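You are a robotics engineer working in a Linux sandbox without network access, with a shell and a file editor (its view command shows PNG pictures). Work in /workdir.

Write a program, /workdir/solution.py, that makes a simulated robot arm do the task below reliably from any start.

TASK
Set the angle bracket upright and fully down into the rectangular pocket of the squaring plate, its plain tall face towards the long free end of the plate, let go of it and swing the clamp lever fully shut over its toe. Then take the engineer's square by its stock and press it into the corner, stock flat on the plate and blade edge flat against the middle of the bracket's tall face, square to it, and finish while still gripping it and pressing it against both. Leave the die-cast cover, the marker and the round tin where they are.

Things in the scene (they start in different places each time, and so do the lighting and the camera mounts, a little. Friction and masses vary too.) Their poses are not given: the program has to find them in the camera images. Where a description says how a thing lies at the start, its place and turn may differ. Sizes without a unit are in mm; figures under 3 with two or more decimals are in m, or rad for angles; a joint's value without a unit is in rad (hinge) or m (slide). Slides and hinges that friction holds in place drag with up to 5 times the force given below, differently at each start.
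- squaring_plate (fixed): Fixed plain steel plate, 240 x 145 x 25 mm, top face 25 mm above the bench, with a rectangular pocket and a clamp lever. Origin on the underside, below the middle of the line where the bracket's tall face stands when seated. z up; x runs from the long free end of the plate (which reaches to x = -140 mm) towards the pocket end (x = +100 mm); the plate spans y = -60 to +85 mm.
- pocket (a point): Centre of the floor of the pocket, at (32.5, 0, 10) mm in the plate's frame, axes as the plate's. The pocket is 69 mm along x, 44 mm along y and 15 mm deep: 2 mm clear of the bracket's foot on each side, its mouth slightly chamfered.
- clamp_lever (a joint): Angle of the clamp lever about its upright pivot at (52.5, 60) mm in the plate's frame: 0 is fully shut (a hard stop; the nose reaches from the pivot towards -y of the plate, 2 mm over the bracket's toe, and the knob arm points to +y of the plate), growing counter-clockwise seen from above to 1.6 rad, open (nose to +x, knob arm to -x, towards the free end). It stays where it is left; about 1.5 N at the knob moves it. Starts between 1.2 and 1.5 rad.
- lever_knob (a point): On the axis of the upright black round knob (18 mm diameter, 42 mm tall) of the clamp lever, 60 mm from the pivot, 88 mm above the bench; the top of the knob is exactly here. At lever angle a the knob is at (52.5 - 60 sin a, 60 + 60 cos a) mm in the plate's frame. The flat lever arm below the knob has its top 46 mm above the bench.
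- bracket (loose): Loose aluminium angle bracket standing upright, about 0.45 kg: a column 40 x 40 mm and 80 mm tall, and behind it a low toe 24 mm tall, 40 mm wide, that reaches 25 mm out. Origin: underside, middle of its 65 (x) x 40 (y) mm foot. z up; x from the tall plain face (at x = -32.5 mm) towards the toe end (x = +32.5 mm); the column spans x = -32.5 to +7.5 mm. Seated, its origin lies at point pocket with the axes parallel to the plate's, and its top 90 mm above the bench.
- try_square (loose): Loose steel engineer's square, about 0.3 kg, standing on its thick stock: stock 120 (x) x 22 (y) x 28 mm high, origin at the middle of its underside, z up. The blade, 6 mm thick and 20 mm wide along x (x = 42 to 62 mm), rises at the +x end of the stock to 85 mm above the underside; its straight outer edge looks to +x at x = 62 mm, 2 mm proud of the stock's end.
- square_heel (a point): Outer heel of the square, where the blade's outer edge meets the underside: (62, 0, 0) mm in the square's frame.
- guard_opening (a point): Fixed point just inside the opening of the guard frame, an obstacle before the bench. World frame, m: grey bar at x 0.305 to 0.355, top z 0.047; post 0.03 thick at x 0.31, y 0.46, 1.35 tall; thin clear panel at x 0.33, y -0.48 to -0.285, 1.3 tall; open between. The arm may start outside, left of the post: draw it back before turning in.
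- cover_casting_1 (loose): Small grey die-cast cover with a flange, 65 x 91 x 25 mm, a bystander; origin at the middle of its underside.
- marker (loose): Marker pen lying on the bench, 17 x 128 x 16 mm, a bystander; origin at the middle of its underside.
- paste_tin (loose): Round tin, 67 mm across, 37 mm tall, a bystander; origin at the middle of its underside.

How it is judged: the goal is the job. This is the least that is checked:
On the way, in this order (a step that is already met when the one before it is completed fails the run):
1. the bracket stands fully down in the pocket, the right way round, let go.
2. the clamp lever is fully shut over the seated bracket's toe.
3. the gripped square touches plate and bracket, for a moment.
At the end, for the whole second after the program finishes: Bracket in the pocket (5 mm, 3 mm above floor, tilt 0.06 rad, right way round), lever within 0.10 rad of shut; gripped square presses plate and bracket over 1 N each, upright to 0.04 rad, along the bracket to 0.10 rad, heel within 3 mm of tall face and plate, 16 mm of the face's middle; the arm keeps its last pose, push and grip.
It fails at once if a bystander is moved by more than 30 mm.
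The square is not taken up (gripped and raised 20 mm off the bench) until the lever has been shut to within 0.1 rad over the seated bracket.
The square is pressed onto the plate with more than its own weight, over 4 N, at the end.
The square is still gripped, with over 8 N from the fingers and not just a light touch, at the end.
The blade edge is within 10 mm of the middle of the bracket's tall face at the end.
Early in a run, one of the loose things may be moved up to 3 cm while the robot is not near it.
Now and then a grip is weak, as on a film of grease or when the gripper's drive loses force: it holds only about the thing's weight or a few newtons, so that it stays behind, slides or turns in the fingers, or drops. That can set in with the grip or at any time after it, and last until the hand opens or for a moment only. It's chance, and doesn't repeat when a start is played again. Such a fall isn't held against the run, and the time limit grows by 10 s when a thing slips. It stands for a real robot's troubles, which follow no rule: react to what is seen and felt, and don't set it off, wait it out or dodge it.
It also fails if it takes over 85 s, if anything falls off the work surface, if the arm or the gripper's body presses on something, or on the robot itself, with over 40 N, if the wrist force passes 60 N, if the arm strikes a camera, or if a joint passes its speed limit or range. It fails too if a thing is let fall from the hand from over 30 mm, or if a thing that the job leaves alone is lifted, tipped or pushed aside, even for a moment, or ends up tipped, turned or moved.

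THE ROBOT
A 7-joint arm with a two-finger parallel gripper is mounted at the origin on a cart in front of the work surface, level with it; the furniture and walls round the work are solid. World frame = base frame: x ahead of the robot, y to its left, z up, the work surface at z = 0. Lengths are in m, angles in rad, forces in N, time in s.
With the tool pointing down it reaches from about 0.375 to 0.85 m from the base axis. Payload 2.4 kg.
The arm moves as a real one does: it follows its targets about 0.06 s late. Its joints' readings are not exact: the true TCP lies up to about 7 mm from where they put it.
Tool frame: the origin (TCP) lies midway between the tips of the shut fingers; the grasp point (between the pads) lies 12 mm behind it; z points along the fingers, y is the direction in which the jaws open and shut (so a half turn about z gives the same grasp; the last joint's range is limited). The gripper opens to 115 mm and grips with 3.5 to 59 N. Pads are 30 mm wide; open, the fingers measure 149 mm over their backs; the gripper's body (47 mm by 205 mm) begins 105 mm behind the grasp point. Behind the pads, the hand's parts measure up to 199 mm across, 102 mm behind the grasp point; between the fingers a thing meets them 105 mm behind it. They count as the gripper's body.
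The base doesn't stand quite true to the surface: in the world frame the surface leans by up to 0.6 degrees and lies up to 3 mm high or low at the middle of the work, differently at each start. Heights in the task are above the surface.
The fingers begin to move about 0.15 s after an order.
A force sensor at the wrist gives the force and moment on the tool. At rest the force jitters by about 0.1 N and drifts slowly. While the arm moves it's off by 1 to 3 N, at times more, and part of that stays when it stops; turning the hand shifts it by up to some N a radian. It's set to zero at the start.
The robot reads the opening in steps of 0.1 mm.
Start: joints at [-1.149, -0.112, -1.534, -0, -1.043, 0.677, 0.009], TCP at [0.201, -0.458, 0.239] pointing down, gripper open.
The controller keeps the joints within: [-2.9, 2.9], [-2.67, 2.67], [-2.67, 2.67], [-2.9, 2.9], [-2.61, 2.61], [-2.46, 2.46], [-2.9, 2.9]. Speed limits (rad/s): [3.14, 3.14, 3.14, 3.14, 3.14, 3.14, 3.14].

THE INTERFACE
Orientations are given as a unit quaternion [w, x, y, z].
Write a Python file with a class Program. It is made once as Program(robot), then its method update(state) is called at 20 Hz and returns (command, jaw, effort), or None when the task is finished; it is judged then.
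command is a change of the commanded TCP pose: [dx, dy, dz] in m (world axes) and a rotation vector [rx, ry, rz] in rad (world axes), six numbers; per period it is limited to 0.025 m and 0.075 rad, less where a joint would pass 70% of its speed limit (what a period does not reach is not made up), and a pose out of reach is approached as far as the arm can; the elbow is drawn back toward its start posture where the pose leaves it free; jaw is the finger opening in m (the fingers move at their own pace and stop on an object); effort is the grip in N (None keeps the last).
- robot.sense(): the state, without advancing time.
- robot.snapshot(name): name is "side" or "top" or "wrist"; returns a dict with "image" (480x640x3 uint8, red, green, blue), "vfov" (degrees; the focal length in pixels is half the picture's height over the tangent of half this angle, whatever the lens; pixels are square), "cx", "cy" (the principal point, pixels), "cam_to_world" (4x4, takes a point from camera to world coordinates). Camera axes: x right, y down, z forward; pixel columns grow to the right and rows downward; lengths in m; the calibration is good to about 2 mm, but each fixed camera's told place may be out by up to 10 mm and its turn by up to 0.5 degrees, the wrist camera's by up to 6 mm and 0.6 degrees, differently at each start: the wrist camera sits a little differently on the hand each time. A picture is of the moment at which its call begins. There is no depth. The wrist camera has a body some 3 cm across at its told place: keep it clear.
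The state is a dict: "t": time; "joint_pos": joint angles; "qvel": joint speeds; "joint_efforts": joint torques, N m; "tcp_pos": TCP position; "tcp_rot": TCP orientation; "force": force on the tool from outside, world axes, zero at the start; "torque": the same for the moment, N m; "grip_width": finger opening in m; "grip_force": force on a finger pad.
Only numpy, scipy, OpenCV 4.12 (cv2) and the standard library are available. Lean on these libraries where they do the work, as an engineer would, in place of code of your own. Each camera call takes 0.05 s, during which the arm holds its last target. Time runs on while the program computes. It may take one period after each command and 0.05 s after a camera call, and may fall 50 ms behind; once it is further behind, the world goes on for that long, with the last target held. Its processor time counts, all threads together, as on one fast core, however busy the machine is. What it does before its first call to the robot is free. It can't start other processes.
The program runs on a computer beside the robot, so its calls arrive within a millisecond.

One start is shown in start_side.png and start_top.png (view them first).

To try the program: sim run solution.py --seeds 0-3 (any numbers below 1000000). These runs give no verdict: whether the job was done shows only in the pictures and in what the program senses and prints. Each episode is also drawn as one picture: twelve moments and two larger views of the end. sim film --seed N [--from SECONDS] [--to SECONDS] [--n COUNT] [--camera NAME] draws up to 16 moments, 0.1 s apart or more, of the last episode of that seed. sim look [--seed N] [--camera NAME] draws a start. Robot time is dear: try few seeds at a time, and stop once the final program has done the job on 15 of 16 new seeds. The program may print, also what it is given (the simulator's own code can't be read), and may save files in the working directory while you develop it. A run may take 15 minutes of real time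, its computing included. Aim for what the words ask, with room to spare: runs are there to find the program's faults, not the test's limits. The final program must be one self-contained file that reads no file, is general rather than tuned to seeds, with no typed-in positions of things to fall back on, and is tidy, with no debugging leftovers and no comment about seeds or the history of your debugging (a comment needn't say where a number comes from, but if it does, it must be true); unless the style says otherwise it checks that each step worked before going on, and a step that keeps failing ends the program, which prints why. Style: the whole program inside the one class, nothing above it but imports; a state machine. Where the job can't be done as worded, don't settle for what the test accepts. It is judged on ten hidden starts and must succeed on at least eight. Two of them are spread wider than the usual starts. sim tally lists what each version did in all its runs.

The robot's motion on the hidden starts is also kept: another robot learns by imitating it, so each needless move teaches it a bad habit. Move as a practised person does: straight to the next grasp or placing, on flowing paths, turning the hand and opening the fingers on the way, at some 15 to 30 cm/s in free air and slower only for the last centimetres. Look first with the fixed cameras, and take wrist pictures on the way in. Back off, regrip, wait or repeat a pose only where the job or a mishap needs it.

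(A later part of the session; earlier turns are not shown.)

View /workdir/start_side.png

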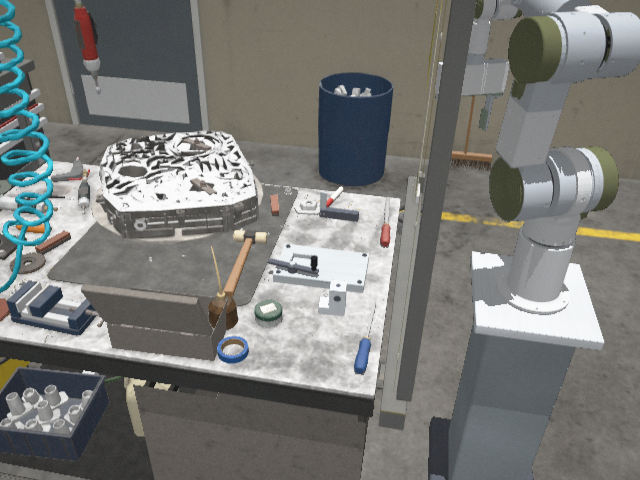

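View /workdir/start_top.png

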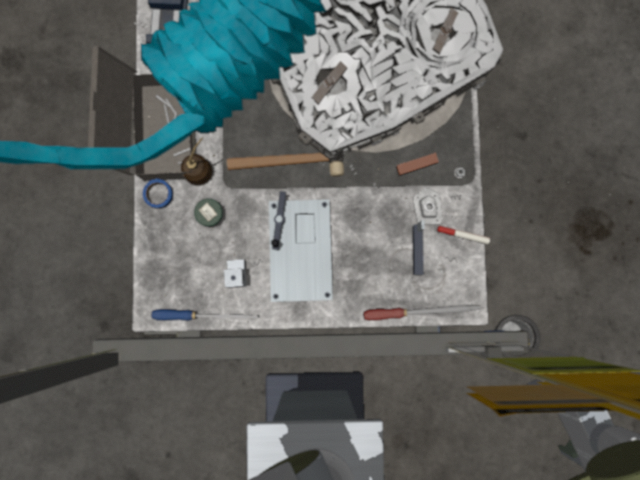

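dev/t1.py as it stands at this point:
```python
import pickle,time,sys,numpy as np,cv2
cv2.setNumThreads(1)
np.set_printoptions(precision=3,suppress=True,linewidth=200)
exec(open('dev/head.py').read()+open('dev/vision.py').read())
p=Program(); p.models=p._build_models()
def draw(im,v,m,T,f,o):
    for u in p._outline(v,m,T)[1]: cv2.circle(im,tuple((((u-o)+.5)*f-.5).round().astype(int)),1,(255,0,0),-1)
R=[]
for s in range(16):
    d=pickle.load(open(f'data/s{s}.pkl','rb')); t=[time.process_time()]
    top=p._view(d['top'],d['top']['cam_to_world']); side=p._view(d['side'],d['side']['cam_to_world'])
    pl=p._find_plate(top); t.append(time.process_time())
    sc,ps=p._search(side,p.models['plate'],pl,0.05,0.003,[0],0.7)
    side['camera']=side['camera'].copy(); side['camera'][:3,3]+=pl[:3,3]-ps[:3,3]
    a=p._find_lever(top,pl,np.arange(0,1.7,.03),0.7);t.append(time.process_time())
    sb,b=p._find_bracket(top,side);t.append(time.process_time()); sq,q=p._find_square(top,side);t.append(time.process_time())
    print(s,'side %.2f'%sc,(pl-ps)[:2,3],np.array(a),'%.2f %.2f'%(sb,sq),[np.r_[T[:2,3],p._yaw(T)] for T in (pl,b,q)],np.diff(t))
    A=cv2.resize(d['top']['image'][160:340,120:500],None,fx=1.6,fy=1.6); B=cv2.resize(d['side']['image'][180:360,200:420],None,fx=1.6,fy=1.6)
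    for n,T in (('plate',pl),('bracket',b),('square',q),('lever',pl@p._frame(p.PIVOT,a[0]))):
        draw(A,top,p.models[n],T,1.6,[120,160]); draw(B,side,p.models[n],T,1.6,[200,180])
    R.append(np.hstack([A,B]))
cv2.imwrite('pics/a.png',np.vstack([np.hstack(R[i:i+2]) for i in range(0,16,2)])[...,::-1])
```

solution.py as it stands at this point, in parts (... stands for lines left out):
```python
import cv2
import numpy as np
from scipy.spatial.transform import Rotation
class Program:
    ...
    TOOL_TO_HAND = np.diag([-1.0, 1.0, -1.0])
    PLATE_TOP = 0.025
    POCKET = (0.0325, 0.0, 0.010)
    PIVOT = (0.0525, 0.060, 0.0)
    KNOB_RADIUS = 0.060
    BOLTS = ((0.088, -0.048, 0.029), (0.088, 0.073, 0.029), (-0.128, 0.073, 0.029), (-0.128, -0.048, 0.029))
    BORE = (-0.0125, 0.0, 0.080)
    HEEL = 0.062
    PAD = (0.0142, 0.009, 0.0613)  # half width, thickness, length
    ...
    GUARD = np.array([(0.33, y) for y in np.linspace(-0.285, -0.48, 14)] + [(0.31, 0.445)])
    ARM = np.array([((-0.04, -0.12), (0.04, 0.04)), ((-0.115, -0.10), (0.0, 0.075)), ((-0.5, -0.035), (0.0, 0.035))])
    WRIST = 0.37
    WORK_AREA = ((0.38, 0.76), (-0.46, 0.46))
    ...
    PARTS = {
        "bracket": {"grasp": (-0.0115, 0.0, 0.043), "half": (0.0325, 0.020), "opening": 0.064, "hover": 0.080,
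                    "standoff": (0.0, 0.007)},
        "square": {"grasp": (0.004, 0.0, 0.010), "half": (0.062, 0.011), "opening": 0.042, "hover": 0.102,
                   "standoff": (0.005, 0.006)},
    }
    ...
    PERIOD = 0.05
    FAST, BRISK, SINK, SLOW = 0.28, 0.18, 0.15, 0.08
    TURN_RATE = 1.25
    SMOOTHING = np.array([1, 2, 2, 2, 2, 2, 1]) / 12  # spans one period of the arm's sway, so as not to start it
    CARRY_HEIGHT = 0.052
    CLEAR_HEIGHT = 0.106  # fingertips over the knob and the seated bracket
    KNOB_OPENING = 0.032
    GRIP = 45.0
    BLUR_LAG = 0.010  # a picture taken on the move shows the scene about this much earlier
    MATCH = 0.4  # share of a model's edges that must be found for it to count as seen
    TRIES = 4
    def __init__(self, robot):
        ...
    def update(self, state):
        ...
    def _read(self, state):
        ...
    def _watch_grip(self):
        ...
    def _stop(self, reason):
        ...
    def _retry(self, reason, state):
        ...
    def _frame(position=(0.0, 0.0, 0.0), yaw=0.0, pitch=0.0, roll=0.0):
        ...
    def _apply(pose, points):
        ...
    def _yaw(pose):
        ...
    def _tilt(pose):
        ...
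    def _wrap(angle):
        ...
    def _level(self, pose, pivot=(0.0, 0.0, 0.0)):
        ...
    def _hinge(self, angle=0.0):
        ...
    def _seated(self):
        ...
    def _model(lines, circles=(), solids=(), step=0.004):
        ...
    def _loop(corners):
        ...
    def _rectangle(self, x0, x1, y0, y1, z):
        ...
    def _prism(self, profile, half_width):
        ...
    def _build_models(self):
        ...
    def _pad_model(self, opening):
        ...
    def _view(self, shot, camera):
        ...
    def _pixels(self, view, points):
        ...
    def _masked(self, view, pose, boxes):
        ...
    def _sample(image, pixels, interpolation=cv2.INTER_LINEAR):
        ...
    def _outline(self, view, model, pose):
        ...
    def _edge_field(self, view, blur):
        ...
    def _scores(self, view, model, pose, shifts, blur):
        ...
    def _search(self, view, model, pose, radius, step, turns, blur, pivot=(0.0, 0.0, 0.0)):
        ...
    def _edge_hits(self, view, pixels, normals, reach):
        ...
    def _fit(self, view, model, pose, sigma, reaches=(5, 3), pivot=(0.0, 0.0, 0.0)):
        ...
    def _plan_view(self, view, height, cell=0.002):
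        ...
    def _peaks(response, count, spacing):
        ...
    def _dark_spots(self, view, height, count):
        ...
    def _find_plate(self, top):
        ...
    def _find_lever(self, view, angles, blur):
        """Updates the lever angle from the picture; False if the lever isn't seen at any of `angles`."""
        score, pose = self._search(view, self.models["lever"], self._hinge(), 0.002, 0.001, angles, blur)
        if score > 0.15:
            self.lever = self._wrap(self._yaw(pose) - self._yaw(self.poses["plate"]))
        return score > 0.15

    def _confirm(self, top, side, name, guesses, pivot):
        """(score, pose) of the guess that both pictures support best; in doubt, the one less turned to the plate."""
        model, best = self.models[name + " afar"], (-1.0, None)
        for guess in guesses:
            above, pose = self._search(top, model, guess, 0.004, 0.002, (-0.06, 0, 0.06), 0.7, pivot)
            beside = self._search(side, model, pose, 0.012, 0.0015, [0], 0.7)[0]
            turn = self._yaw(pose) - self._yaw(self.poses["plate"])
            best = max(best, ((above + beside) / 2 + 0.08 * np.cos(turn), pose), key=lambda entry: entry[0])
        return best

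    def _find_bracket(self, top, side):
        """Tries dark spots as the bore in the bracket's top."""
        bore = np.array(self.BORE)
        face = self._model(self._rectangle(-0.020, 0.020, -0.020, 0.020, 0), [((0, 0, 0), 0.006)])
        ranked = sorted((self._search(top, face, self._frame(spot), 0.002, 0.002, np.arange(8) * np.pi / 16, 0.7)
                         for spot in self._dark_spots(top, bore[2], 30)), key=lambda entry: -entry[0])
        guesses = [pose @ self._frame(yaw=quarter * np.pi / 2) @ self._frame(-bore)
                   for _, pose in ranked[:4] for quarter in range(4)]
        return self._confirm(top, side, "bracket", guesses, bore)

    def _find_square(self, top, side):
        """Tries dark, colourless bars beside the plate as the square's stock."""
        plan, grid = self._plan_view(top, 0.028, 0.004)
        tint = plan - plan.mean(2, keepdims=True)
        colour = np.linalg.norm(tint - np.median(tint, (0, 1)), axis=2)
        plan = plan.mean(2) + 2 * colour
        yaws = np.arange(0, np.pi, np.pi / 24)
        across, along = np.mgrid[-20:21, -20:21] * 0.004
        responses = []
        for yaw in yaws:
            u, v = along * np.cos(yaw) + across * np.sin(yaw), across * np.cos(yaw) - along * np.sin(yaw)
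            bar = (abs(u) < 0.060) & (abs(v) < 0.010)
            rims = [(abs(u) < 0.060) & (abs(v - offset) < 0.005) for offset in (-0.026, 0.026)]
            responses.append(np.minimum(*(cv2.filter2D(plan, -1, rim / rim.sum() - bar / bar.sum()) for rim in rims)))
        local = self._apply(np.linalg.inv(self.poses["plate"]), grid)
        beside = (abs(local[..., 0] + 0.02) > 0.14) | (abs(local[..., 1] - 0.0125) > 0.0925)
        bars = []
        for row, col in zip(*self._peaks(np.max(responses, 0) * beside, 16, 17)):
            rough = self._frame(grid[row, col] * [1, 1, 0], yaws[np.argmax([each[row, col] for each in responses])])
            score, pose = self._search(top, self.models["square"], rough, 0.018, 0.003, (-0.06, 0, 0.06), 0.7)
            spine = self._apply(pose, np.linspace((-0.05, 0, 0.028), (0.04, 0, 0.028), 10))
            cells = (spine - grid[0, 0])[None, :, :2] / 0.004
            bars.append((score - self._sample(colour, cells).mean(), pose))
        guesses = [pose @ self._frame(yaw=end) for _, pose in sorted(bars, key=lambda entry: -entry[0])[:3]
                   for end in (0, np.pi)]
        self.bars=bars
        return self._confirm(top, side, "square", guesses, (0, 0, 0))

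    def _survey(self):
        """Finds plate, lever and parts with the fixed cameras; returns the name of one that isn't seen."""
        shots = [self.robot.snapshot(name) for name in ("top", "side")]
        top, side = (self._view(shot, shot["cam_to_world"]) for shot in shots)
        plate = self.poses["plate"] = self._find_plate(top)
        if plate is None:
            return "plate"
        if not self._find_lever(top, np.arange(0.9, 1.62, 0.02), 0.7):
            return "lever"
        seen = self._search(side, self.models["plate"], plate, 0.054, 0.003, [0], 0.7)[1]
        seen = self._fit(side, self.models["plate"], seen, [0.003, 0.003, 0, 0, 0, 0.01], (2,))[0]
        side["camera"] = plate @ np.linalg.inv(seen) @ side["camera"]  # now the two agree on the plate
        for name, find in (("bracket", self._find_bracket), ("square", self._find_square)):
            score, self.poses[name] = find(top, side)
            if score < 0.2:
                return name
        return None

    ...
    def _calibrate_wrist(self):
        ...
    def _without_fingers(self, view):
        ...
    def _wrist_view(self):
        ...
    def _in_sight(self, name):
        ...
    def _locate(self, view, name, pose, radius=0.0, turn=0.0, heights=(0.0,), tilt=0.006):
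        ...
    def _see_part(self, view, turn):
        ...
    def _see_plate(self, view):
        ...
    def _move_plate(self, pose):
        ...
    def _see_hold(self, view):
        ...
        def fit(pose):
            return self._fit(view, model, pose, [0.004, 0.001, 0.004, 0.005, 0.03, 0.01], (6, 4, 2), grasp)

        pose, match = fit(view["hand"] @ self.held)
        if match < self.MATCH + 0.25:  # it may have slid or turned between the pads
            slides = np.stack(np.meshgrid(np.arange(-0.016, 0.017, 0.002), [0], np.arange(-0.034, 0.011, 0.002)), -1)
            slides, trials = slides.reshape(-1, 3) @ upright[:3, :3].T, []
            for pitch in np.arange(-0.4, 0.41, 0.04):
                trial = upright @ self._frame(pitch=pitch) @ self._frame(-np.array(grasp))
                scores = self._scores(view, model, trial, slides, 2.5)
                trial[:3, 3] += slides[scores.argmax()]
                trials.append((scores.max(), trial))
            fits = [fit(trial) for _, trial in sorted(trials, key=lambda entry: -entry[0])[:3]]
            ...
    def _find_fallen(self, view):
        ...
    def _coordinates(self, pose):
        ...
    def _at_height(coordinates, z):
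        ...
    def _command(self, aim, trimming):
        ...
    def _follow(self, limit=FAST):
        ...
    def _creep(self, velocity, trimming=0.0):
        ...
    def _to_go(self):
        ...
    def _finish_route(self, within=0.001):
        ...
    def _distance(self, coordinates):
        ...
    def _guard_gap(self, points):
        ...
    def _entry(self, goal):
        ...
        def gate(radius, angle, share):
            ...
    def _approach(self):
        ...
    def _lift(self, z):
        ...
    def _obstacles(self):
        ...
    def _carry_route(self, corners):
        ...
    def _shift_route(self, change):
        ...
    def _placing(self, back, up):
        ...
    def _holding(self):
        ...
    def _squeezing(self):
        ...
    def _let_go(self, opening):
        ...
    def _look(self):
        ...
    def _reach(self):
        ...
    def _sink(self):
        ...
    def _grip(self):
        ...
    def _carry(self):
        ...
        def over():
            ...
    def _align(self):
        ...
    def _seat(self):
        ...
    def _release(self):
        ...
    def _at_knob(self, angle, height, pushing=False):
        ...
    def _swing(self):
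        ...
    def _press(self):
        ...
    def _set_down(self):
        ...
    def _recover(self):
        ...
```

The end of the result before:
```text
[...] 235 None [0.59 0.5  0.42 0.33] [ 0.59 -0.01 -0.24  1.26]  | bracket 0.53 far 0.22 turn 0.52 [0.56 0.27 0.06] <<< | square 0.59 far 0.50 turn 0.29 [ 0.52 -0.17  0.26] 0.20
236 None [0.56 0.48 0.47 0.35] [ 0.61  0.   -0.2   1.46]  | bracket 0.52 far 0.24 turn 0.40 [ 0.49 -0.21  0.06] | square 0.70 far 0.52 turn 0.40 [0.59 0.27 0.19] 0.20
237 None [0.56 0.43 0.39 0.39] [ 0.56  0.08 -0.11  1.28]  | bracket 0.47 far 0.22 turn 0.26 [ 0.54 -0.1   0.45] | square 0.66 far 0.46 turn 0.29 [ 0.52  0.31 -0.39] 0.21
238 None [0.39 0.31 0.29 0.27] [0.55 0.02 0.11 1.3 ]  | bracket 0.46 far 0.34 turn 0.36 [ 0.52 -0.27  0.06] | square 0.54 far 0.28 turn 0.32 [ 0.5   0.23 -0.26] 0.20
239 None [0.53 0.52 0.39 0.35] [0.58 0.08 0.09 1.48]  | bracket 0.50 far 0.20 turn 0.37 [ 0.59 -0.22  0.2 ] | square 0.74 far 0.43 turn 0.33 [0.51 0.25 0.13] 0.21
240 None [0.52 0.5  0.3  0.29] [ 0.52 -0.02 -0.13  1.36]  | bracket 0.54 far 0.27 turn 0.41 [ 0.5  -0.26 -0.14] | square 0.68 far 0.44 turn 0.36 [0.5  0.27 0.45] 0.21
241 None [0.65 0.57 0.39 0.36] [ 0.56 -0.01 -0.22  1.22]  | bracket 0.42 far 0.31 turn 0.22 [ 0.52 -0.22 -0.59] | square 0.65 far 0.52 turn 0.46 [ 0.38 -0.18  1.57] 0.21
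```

```bash
cd /workdir && python3 - <<'E'
s=open('dev/vision.py').read()
old=s[s.index("    def _confirm("):s.index("    def _find_bracket(")]
new='''    def _colour(self, view, pixels):
        """How far from the picture's usual grey it is at these pixels."""
        usual = np.median(view["log"][::16, ::16] - view["log"][::16, ::16].mean(2, keepdims=True), (0, 1))
        log = self._sample(view["log"], pixels)
        return np.linalg.norm(log - log.mean(2, keepdims=True) - usual, axis=2)

    def _confirm(self, top, side, name, guesses, pivot):
        """(score, pose) of the guess that both pictures support best; in doubt, the one less turned to the plate."""
        model, best = self.models[name + " afar"], (-1.0, None)
        for guess in guesses:
            above, pose = self._search(top, model, guess, 0.004, 0.002, (-0.06, 0, 0.06), 0.7, pivot)
            beside, seen = self._search(side, model, pose, 0.012, 0.0015, [0], 0.7)
            colour = sum(self._colour(view, self._outline(view, model, at)[1][None]).mean()
                         for view, at in ((top, pose), (side, seen)))
            turn = self._yaw(pose) - self._yaw(self.poses["plate"])
            best = max(best, ((above + beside) / 2 - colour + 0.08 * np.cos(turn), pose), key=lambda entry: entry[0])
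        return best

'''
s=s.replace(old,new)
old=s[s.index('''        tint = plan - plan.mean'''):s.index("        yaws = np.arange(0, np.pi, np.pi / 24)")]
s=s.replace(old,'''        plan = plan.mean(2) + 2 * self._colour(top, self._pixels(top, grid))
''')
old=s[s.index("            score, pose = self._search(top, self.models[\"square\"], rough"):s.index("        guesses = [pose @ self._frame(yaw=end)")]
s=s.replace(old,'''            bars.append(self._search(top, self.models["square"], rough, 0.018, 0.003, (-0.06, 0, 0.06), 0.7))
''')
s=s.replace("key=lambda entry: -entry[0])[:3]\n                   for end","key=lambda entry: -entry[0])[:5]\n                   for end")
open('dev/vision.py','w').write(s)
E
cat dev/head.py dev/vision.py dev/motion.py > solution.py; python3 dev/t3.py | cut -d'|' -f2- | nl -v0
```

```text
     0	 bracket 0.44 far 0.21 turn 0.22 [0.57 0.34 0.79] | square 0.41 far 0.26 turn 0.20 [ 0.62 -0.13 -0.33] 0.33
     1	 bracket 0.54 far 0.22 turn 0.27 [ 0.48  0.28 -0.39] | square 0.57 far 0.36 turn 0.15 [ 0.52 -0.22  0.38] 0.25
     2	 bracket 0.48 far 0.14 turn 0.33 [ 0.5   0.3  -0.06] | square 0.41 far 0.32 turn 0.17 [ 0.41 -0.3   1.5 ] 0.25
     3	 bracket 0.48 far 0.21 turn 0.27 [ 0.51  0.16 -0.33] | square 0.59 far 0.56 turn 0.44 [0.36 0.3  1.57] <<< 0.25
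     4	 bracket 0.51 far 0.16 turn 0.27 [0.62 0.25 0.06] | square 0.56 far 0.21 turn 0.31 [ 0.49 -0.3  -0.33] 0.24
     5	 bracket 0.49 far 0.11 turn 0.36 [0.56 0.31 0.26] | square 0.52 far 0.18 turn 0.27 [ 0.57 -0.18 -0.07] 0.24
     6	 bracket 0.42 far 0.12 turn 0.31 [ 0.53 -0.24  0.73] | square 0.58 far 0.49 turn 0.25 [ 0.55  0.35 -0.12] 0.24
     7	 bracket 0.41 far 0.13 turn 0.26 [ 0.55 -0.18 -0.14] | square 0.65 far 0.55 turn 0.34 [ 0.54  0.26 -0.12] 0.23
     8	 bracket 0.45 far 0.08 turn 0.25 [ 0.61 -0.14  0.59] | square 0.48 far 0.22 turn 0.20 [ 0.5   0.18 -0.65] 0.24
     9	 bracket 0.45 far 0.15 turn 0.22 [ 0.51 -0.2  -0.65] | square 0.59 far 0.54 turn 0.31 [ 0.6   0.27 -0.13] <<< 0.24
    10	 bracket 0.41 far 0.08 turn 0.27 [0.57 0.24 0.  ] | square 0.51 far 0.43 turn 0.24 [ 0.5  -0.22  0.13] 0.25
    11	 bracket 0.51 far 0.22 turn 0.24 [ 0.51 -0.13 -0.45] | square 0.55 far 0.55 turn 0.43 [0.37 0.21 1.57] <<< 0.25
    12	 bracket 0.44 far 0.18 turn 0.34 [ 0.51 -0.16 -0.06] | square 0.55 far 0.33 turn 0.34 [ 0.56  0.2  -0.13] 0.24
    13	 bracket 0.39 far 0.20 turn 0.23 [0.53 0.37 0.65] | square 0.46 far 0.43 turn 0.26 [ 0.59 -0.22  0.39] <<< 0.25
    14	 bracket 0.37 far 0.03 turn 0.25 [ 0.62 -0.11  0.2 ] | square 0.52 far 0.33 turn 0.26 [0.52 0.38 0.  ] 0.25
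    15	 bracket 0.48 far 0.27 turn 0.35 [0.56 0.2  0.  ] | square 0.59 far 0.43 turn 0.26 [ 0.56 -0.23 -0.33] 0.24
    16	 bracket 0.36 far 0.22 turn 0.25 [ 0.49 -0.25 -0.14] | square 0.59 far 0.51 turn 0.21 [ 0.57  0.2  -0.71] 0.24
    17	 bracket 0.56 far 0.24 turn 0.35 [0.49 0.32 0.  ] | square 0.54 far 0.51 turn 0.23 [ 0.58 -0.18 -0.39] <<< 0.24
    18	 bracket 0.43 far 0.07 turn 0.19 [ 0.6  -0.18 -0.2 ] | square 0.53 far 0.39 turn 0.21 [ 0.53  0.26 -0.58] 0.24
    19	 bracket 0.55 far 0.04 turn 0.35 [ 0.64  0.3  -0.45] | square 0.55 far 0.38 turn 0.31 [ 0.53 -0.19  0.39] 0.24
    20	 bracket 0.39 far 0.20 turn 0.21 [ 0.62 -0.17  0.26] | square 0.49 far 0.29 turn 0.19 [0.52 0.36 0.07] 0.25
    21	 bracket 0.46 far 0.14 turn 0.26 [ 0.5  -0.27 -0.33] | square 0.67 far 0.45 turn 0.35 [0.53 0.26 0.2 ] 0.24
    22	 bracket 0.54 far 0.19 turn 0.42 [0.58 0.28 0.2 ] | square 0.59 far 0.42 turn 0.24 [ 0.53 -0.26  0.45] 0.25
    23	 bracket 0.60 far 0.09 turn 0.37 [ 0.54  0.34 -0.06] | square 0.55 far 0.53 turn 0.34 [ 0.53 -0.23 -0.2 ] <<< 0.25
    24	 bracket 0.41 far 0.19 turn 0.36 [ 0.49 -0.14  0.06] <<< | square 0.50 far 0.37 turn 0.14 [0.56 0.16 0.27] 0.25
    25	 bracket 0.45 far 0.16 turn 0.25 [0.56 0.22 0.14] | square 0.41 far 0.36 turn 0.32 [ 0.53 -0.24  0.19] <<< 0.25
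    26	 bracket 0.51 far 0.10 turn 0.35 [ 0.51  0.39 -0.06] | square 0.55 far 0.24 turn 0.22 [ 0.52 -0.12 -0.33] 0.25
    27	 bracket 0.45 far 0.18 turn 0.20 [ 0.52 -0.12  0.53] | square 0.49 far 0.39 turn 0.39 [0.36 0.31 1.63] 0.25
    28	 bracket 0.58 far 0.21 turn 0.31 [ 0.53  0.38 -0.39] | square 0.56 far 0.39 turn 0.28 [ 0.5  -0.26  0.06] 0.26
    29	 bracket 0.37 far 0.23 turn 0.32 [ 0.47 -0.25 -0.06] <<< | square 0.51 far 0.50 turn 0.48 [0.37 0.31 1.57] <<< 0.25
    30	 bracket 0.49 far 0.11 turn 0.38 [ 0.51 -0.33  0.33] | square 0.63 far 0.28 turn 0.32 [0.55 0.28 0.2 ] 0.24
    31	 bracket 0.37 far 0.15 turn 0.16 [ 0.52 -0.25 -0.33] | square 0.53 far 0.49 turn 0.39 [0.36 0.3  1.63] <<< 0.25
    32	 bracket 0.52 far 0.19 turn 0.28 [ 0.5   0.18 -0.14] | square 0.62 far 0.24 turn 0.23 [ 0.5  -0.27  0.32] 0.25
    33	 bracket 0.36 far 0.27 turn 0.21 [ 0.54 -0.24 -0.2 ] | square 0.45 far 0.43 turn 0.15 [0.52 0.29 0.14] <<< 0.24
    34	 bracket 0.47 far 0.17 turn 0.34 [0.57 0.22 0.06] | square 0.56 far 0.34 turn 0.27 [ 0.54 -0.22  0.  ] 0.25
    35	 bracket 0.48 far 0.23 turn 0.31 [ 0.47 -0.1  -0.14] | square 0.55 far 0.42 turn 0.27 [0.5  0.22 0.2 ] 0.25
    36	 bracket 0.52 far 0.22 turn 0.37 [ 0.5   0.38 -0.33] | square 0.63 far 0.46 turn 0.33 [ 0.51 -0.14  0.32] 0.24
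    37	 bracket 0.42 far 0.25 turn 0.29 [ 0.56 -0.16  0.  ] | square 0.53 far 0.47 turn 0.26 [0.51 0.2  0.07] <<< 0.25
    38	 bracket 0.45 far 0.26 turn 0.26 [0.52 0.25 0.2 ] | square 0.59 far 0.42 turn 0.31 [ 0.51 -0.18 -0.13] 0.25
    39	 bracket 0.55 far 0.09 turn 0.39 [ 0.49  0.3  -0.33] | square 0.52 far 0.25 turn 0.28 [ 0.58 -0.16  0.2 ] 0.25
    40	 bracket 0.53 far 0.19 turn 0.31 [ 0.59  0.35 -0.26] | square 0.42 far 0.41 turn 0.37 [ 0.38  0.3  -1.63] <<< 0.25
    41	 bracket 0.47 far 0.23 turn 0.35 [ 0.52 -0.18  0.26] | square 0.47 far 0.35 turn 0.47 [ 0.37  0.34 -1.57] <<< 0.25
    42	 bracket 0.45 far 0.23 turn 0.31 [0.61 0.22 0.2 ] | square 0.53 far 0.21 turn 0.28 [ 0.53 -0.14 -0.27] 0.25
    43	 bracket 0.49 far 0.24 turn 0.38 [ 0.59 -0.19  0.  ] | square 0.55 far 0.31 turn 0.28 [0.53 0.33 0.26] 0.25
    44	 bracket 0.42 far 0.16 turn 0.27 [ 0.64 -0.14 -0.06] | square 0.64 far 0.32 turn 0.38 [0.55 0.19 0.  ] 0.24
    45	 bracket 0.49 far 0.27 turn 0.26 [0.51 0.24 0.33] | square 0.46 far 0.17 turn 0.21 [ 0.63 -0.19  0.65] 0.25
    46	 bracket 0.49 far 0.21 turn 0.22 [ 0.5   0.31 -0.45] | square 0.54 far 0.45 turn 0.25 [ 0.51 -0.25 -0.2 ] 0.25
    47	 bracket 0.38 far 0.14 turn 0.16 [ 0.59 -0.15  0.  ] | square 0.56 far 0.26 turn 0.19 [0.55 0.21 0.51] 0.24
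    48	 bracket 0.35 far 0.17 turn 0.27 [ 0.53 -0.22 -0.14] | square 0.56 far 0.48 turn 0.31 [ 0.59  0.27 -0.06] 0.24
    49	 bracket 0.39 far 0.15 turn 0.26 [ 0.53 -0.19  0.65] | square 0.41 far 0.38 turn 0.36 [0.37 0.33 1.69] <<< 0.25
    50	 bracket 0.47 far 0.23 turn 0.33 [ 0.53  0.29 -0.06] | square 0.52 far 0.50 turn 0.29 [ 0.53 -0.14 -0.07] <<< 0.25
    51	 bracket 0.45 far 0.24 turn 0.17 [ 0.59 -0.13 -0.26] | square 0.51 far 0.46 turn 0.23 [0.51 0.29 0.27] <<< 0.25
    52	 bracket 0.50 far 0.11 turn 0.38 [ 0.51  0.28 -0.73] | square 0.51 far 0.42 turn 0.26 [ 0.56 -0.17  0.51] 0.25
    53	 bracket 0.51 far 0.21 turn 0.32 [ 0.54  0.18 -0.92] | square 0.56 far 0.50 turn 0.43 [ 0.38 -0.19  1.45] <<< 0.25
    54	 bracket 0.44 far 0.13 turn 0.28 [ 0.48 -0.22 -0.14] | square 0.50 far 0.29 turn 0.27 [ 0.53  0.2  -0.13] 0.24
    55	 bracket 0.33 far 0.20 turn 0.31 [ 0.54 -0.22  0.33] <<< | square 0.61 far 0.44 turn 0.32 [ 0.41 -0.29  1.57] 0.24
    56	 bracket 0.50 far 0.16 turn 0.28 [ 0.57  0.29 -0.26] | square 0.51 far 0.47 turn 0.46 [0.36 0.3  1.63] <<< 0.24
    57	 bracket 0.45 far 0.15 turn 0.44 [ 0.55  0.26 -1.51] <<< | square 0.52 far 0.46 turn 0.20 [ 0.52 -0.17  0.26] <<< 0.24
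    58	 bracket 0.46 far 0.18 turn 0.35 [ 0.49 -0.21  0.06] | square 0.63 far 0.46 turn 0.33 [0.59 0.27 0.19] 0.24
    59	 bracket 0.36 far 0.18 turn 0.17 [ 0.54 -0.1   0.45] | square 0.56 far 0.42 turn 0.19 [ 0.52  0.31 -0.39] 0.24
    60	 bracket 0.39 far 0.13 turn 0.30 [ 0.52 -0.27  0.06] | square 0.32 far 0.30 turn 0.22 [ 0.48  0.23 -0.26] <<< 0.24
    61	 bracket 0.42 far 0.15 turn 0.29 [ 0.59 -0.22  0.2 ] | square 0.67 far 0.39 turn 0.26 [0.51 0.25 0.13] 0.25
    62	 bracket 0.46 far 0.15 turn 0.34 [ 0.5  -0.26 -0.14] | square 0.57 far 0.33 turn 0.28 [0.5  0.27 0.39] 0.24
    63	 bracket 0.33 far 0.25 turn 0.14 [ 0.52 -0.22 -0.59] | square 0.48 far 0.47 turn 0.30 [ 0.4  -0.29  1.5 ] <<< 0.24
```

```bash
cd /workdir && python3 - <<'E'
s=open('dev/vision.py').read()
s=s.replace("- colour + 0.08 * np.cos(turn)","- colour + 0.15 * np.cos(turn)")
s=s.replace('''        bars = []
''','''        beside &= grid[..., 0] > self.WORK_AREA[0][0] + self.HEEL  # with room for all of it on the bench
        bars = []
''')
s=s.replace("if score < 0.2:","if score < 0.25:")
open('dev/vision.py','w').write(s)
E
cat dev/head.py dev/vision.py dev/motion.py > solution.py; python3 dev/t3.py | sed 's/None.*\]  |/|/'
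```

View /workdir/pics/a.png

```text
0 | bracket 0.50 far 0.27 turn 0.26 [0.57 0.34 0.79] | square 0.47 far 0.32 turn 0.14 [ 0.62 -0.13 -0.33] 0.32
1 | bracket 0.60 far 0.27 turn 0.29 [ 0.48  0.28 -0.39] | square 0.63 far 0.23 turn 0.09 [ 0.52 -0.22  0.38] 0.24
2 | bracket 0.55 far 0.21 turn 0.31 [ 0.5   0.3  -0.06] | square 0.38 far 0.27 turn 0.08 [ 0.61 -0.13 -0.32] 0.24
3 | bracket 0.55 far 0.23 turn 0.29 [ 0.51  0.16 -0.33] | square 0.63 far 0.24 turn 0.19 [ 0.54 -0.17  0.19] 0.24
4 | bracket 0.58 far 0.21 turn 0.28 [0.62 0.25 0.06] | square 0.63 far 0.20 turn 0.24 [ 0.49 -0.3  -0.33] 0.24
5 | bracket 0.55 far 0.16 turn 0.37 [0.56 0.31 0.26] | square 0.59 far 0.18 turn 0.20 [ 0.57 -0.18 -0.07] 0.24
6 | bracket 0.47 far 0.17 turn 0.37 [ 0.53 -0.24  0.73] | square 0.65 far 0.24 turn 0.18 [ 0.55  0.35 -0.12] 0.23
7 | bracket 0.48 far 0.20 turn 0.27 [ 0.55 -0.18 -0.14] | square 0.72 far 0.27 turn 0.27 [ 0.54  0.26 -0.12] 0.23
8 | bracket 0.51 far 0.13 turn 0.28 [ 0.61 -0.14  0.59] | square 0.53 far 0.22 turn 0.15 [ 0.5   0.18 -0.65] 0.24
9 | bracket 0.51 far 0.21 turn 0.25 [ 0.51 -0.2  -0.65] | square 0.66 far 0.19 turn 0.24 [ 0.6   0.27 -0.13] 0.23
10 | bracket 0.48 far 0.14 turn 0.28 [0.57 0.24 0.  ] | square 0.57 far 0.19 turn 0.17 [ 0.5  -0.22  0.13] 0.25
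11 | bracket 0.58 far 0.29 turn 0.27 [ 0.51 -0.13 -0.45] | square 0.58 far 0.43 turn 0.02 [ 0.5   0.35 -0.51] 0.24
12 | bracket 0.51 far 0.24 turn 0.35 [ 0.51 -0.16 -0.06] | square 0.62 far 0.24 turn 0.27 [ 0.56  0.2  -0.13] 0.24
13 | bracket 0.45 far 0.27 turn 0.28 [0.53 0.37 0.65] | square 0.52 far 0.29 turn 0.19 [ 0.59 -0.22  0.39] 0.24
14 | bracket 0.43 far 0.09 turn 0.27 [ 0.62 -0.11  0.2 ] | square 0.59 far 0.23 turn 0.19 [0.52 0.38 0.  ] 0.24
15 | bracket 0.55 far 0.34 turn 0.37 [0.56 0.2  0.  ] | square 0.65 far 0.24 turn 0.20 [ 0.56 -0.23 -0.33] 0.23
100 | bracket 0.43 far 0.29 turn 0.23 [ 0.49 -0.25 -0.14] | square 0.64 far 0.25 turn 0.17 [ 0.57  0.2  -0.71] 0.24
101 | bracket 0.63 far 0.30 turn 0.35 [0.49 0.32 0.  ] | square 0.61 far 0.22 turn 0.16 [ 0.58 -0.18 -0.39] 0.23
102 | bracket 0.50 far 0.14 turn 0.22 [ 0.6  -0.18 -0.2 ] | square 0.58 far 0.26 turn 0.15 [ 0.53  0.26 -0.58] 0.24
103 | bracket 0.61 far 0.11 turn 0.37 [ 0.64  0.3  -0.45] | square 0.61 far 0.25 turn 0.25 [ 0.53 -0.19  0.39] 0.24
104 | bracket 0.46 far 0.27 turn 0.20 [ 0.62 -0.17  0.26] | square 0.56 far 0.30 turn 0.12 [0.52 0.36 0.07] 0.23
105 | bracket 0.52 far 0.21 turn 0.30 [ 0.5  -0.27 -0.33] | square 0.74 far 0.36 turn 0.28 [0.53 0.26 0.2 ] 0.24
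200 | bracket 0.60 far 0.24 turn 0.45 [0.58 0.28 0.2 ] | square 0.64 far 0.20 turn 0.18 [ 0.53 -0.26  0.45] 0.25
201 | bracket 0.67 far 0.15 turn 0.37 [ 0.54  0.34 -0.06] | square 0.62 far 0.28 turn 0.27 [ 0.53 -0.23 -0.2 ] 0.24
202 | bracket 0.48 far 0.22 turn 0.38 [ 0.49 -0.14  0.06] | square 0.56 far 0.27 turn 0.07 [0.56 0.16 0.27] 0.24
203 | bracket 0.52 far 0.23 turn 0.25 [0.56 0.22 0.14] | square 0.48 far 0.28 turn 0.25 [ 0.53 -0.24  0.19] 0.25
204 | bracket 0.58 far 0.16 turn 0.36 [ 0.51  0.39 -0.06] | square 0.62 far 0.31 turn 0.16 [ 0.52 -0.12 -0.33] 0.25
205 | bracket 0.52 far 0.24 turn 0.22 [ 0.52 -0.12  0.53] | square 0.33 far 0.29 turn 0.00 [ 0.5  -0.06  0.14] <<< 0.24
206 | bracket 0.64 far 0.26 turn 0.33 [ 0.53  0.38 -0.39] | square 0.63 far 0.22 turn 0.21 [ 0.5  -0.26  0.06] 0.24
207 | bracket 0.43 far 0.30 turn 0.31 [ 0.47 -0.25 -0.06] | square 0.56 far 0.22 turn 0.17 [ 0.58  0.3  -0.13] 0.24
208 | bracket 0.56 far 0.16 turn 0.40 [ 0.51 -0.33  0.33] | square 0.70 far 0.26 turn 0.25 [0.55 0.28 0.2 ] 0.24
209 | bracket 0.43 far 0.20 turn 0.20 [ 0.52 -0.25 -0.33] | square 0.55 far 0.26 turn 0.24 [ 0.53  0.36 -0.12] 0.24
210 | bracket 0.59 far 0.25 turn 0.30 [ 0.5   0.18 -0.14] | square 0.69 far 0.24 turn 0.16 [ 0.5  -0.27  0.32] 0.23
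211 | bracket 0.43 far 0.34 turn 0.20 [ 0.54 -0.24 -0.2 ] | square 0.52 far 0.26 turn 0.08 [0.52 0.29 0.14] 0.24
212 | bracket 0.54 far 0.23 turn 0.35 [0.57 0.22 0.06] | square 0.63 far 0.30 turn 0.20 [ 0.54 -0.22  0.  ] 0.24
213 | bracket 0.55 far 0.30 turn 0.31 [ 0.47 -0.1  -0.14] | square 0.62 far 0.23 turn 0.21 [0.5  0.22 0.2 ] 0.23
214 | bracket 0.58 far 0.28 turn 0.41 [ 0.5   0.38 -0.33] | square 0.69 far 0.24 turn 0.26 [ 0.51 -0.14  0.32] 0.24
215 | bracket 0.49 far 0.32 turn 0.28 [ 0.56 -0.16  0.  ] | square 0.60 far 0.27 turn 0.19 [0.51 0.2  0.07] 0.25
216 | bracket 0.51 far 0.33 turn 0.28 [0.52 0.25 0.2 ] | square 0.66 far 0.22 turn 0.24 [ 0.51 -0.18 -0.13] 0.24
217 | bracket 0.60 far 0.14 turn 0.43 [ 0.49  0.3  -0.33] | square 0.59 far 0.29 turn 0.21 [ 0.58 -0.16  0.2 ] 0.24
218 | bracket 0.59 far 0.25 turn 0.31 [ 0.59  0.35 -0.26] | square 0.48 far 0.37 turn 0.15 [ 0.56 -0.2   0.12] 0.24
219 | bracket 0.54 far 0.29 turn 0.37 [ 0.52 -0.18  0.26] | square 0.38 far 0.22 turn 0.17 [ 0.55  0.24 -0.45] 0.23
220 | bracket 0.52 far 0.30 turn 0.32 [0.61 0.22 0.2 ] | square 0.59 far 0.22 turn 0.21 [ 0.53 -0.14 -0.27] 0.23
221 | bracket 0.56 far 0.31 turn 0.38 [ 0.59 -0.19  0.  ] | square 0.62 far 0.25 turn 0.21 [0.53 0.33 0.26] 0.23
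222 | bracket 0.49 far 0.22 turn 0.27 [ 0.64 -0.14 -0.06] | square 0.71 far 0.22 turn 0.31 [0.55 0.19 0.  ] 0.22
223 | bracket 0.56 far 0.33 turn 0.29 [0.51 0.24 0.33] | square 0.51 far 0.18 turn 0.16 [ 0.63 -0.19  0.65] 0.23
224 | bracket 0.55 far 0.26 turn 0.24 [ 0.5   0.31 -0.45] | square 0.61 far 0.22 turn 0.18 [ 0.51 -0.25 -0.2 ] 0.22
225 | bracket 0.45 far 0.21 turn 0.17 [ 0.59 -0.15  0.  ] | square 0.63 far 0.25 turn 0.12 [0.55 0.21 0.51] 0.22
226 | bracket 0.42 far 0.24 turn 0.30 [ 0.53 -0.22 -0.14] | square 0.62 far 0.22 turn 0.24 [ 0.59  0.27 -0.06] 0.23
227 | bracket 0.43 far 0.22 turn 0.32 [ 0.53 -0.19  0.65] | square 0.45 far 0.23 turn 0.13 [ 0.53  0.27 -0.45] 0.23
228 | bracket 0.54 far 0.30 turn 0.28 [ 0.53  0.29 -0.06] | square 0.59 far 0.29 turn 0.23 [ 0.53 -0.14 -0.07] 0.23
229 | bracket 0.51 far 0.31 turn 0.19 [ 0.59 -0.13 -0.26] | square 0.58 far 0.23 turn 0.16 [0.51 0.29 0.27] 0.22
230 | bracket 0.57 far 0.18 turn 0.42 [ 0.51  0.28 -0.73] | square 0.56 far 0.21 turn 0.21 [ 0.56 -0.17  0.51] 0.22
231 | bracket 0.54 far 0.27 turn 0.38 [ 0.54  0.18 -0.92] | square 0.50 far 0.21 turn 0.23 [ 0.59 -0.15 -0.19] 0.22
232 | bracket 0.51 far 0.20 turn 0.28 [ 0.48 -0.22 -0.14] | square 0.57 far 0.20 turn 0.20 [ 0.53  0.2  -0.13] 0.23
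233 | bracket 0.40 far 0.27 turn 0.33 [ 0.54 -0.22  0.33] | square 0.51 far 0.36 turn 0.15 [ 0.53  0.27 -0.13] 0.23
234 | bracket 0.57 far 0.19 turn 0.29 [ 0.57  0.29 -0.26] | square 0.54 far 0.35 turn 0.23 [ 0.54 -0.15  0.19] 0.24
235 | bracket 0.50 far 0.22 turn 0.47 [0.56 0.27 0.06] <<< | square 0.58 far 0.23 turn 0.14 [ 0.52 -0.17  0.26] 0.23
236 | bracket 0.53 far 0.21 turn 0.36 [ 0.49 -0.21  0.06] | square 0.69 far 0.22 turn 0.27 [0.59 0.27 0.19] 0.23
237 | bracket 0.42 far 0.25 turn 0.20 [ 0.54 -0.1   0.45] | square 0.62 far 0.31 turn 0.12 [ 0.52  0.31 -0.39] 0.24
238 | bracket 0.46 far 0.19 turn 0.29 [ 0.52 -0.27  0.06] | square 0.39 far 0.26 turn 0.15 [ 0.48  0.23 -0.26] 0.23
239 | bracket 0.49 far 0.22 turn 0.30 [ 0.59 -0.22  0.2 ] | square 0.74 far 0.31 turn 0.19 [0.51 0.25 0.13] 0.23
240 | bracket 0.53 far 0.17 turn 0.34 [ 0.5  -0.26 -0.14] | square 0.63 far 0.20 turn 0.22 [0.5  0.27 0.39] 0.24
241 | bracket 0.39 far 0.32 turn 0.17 [ 0.52 -0.22 -0.59] | square 0.29 far 0.21 turn 0.10 [ 0.51  0.19 -0.39] 0.24
```

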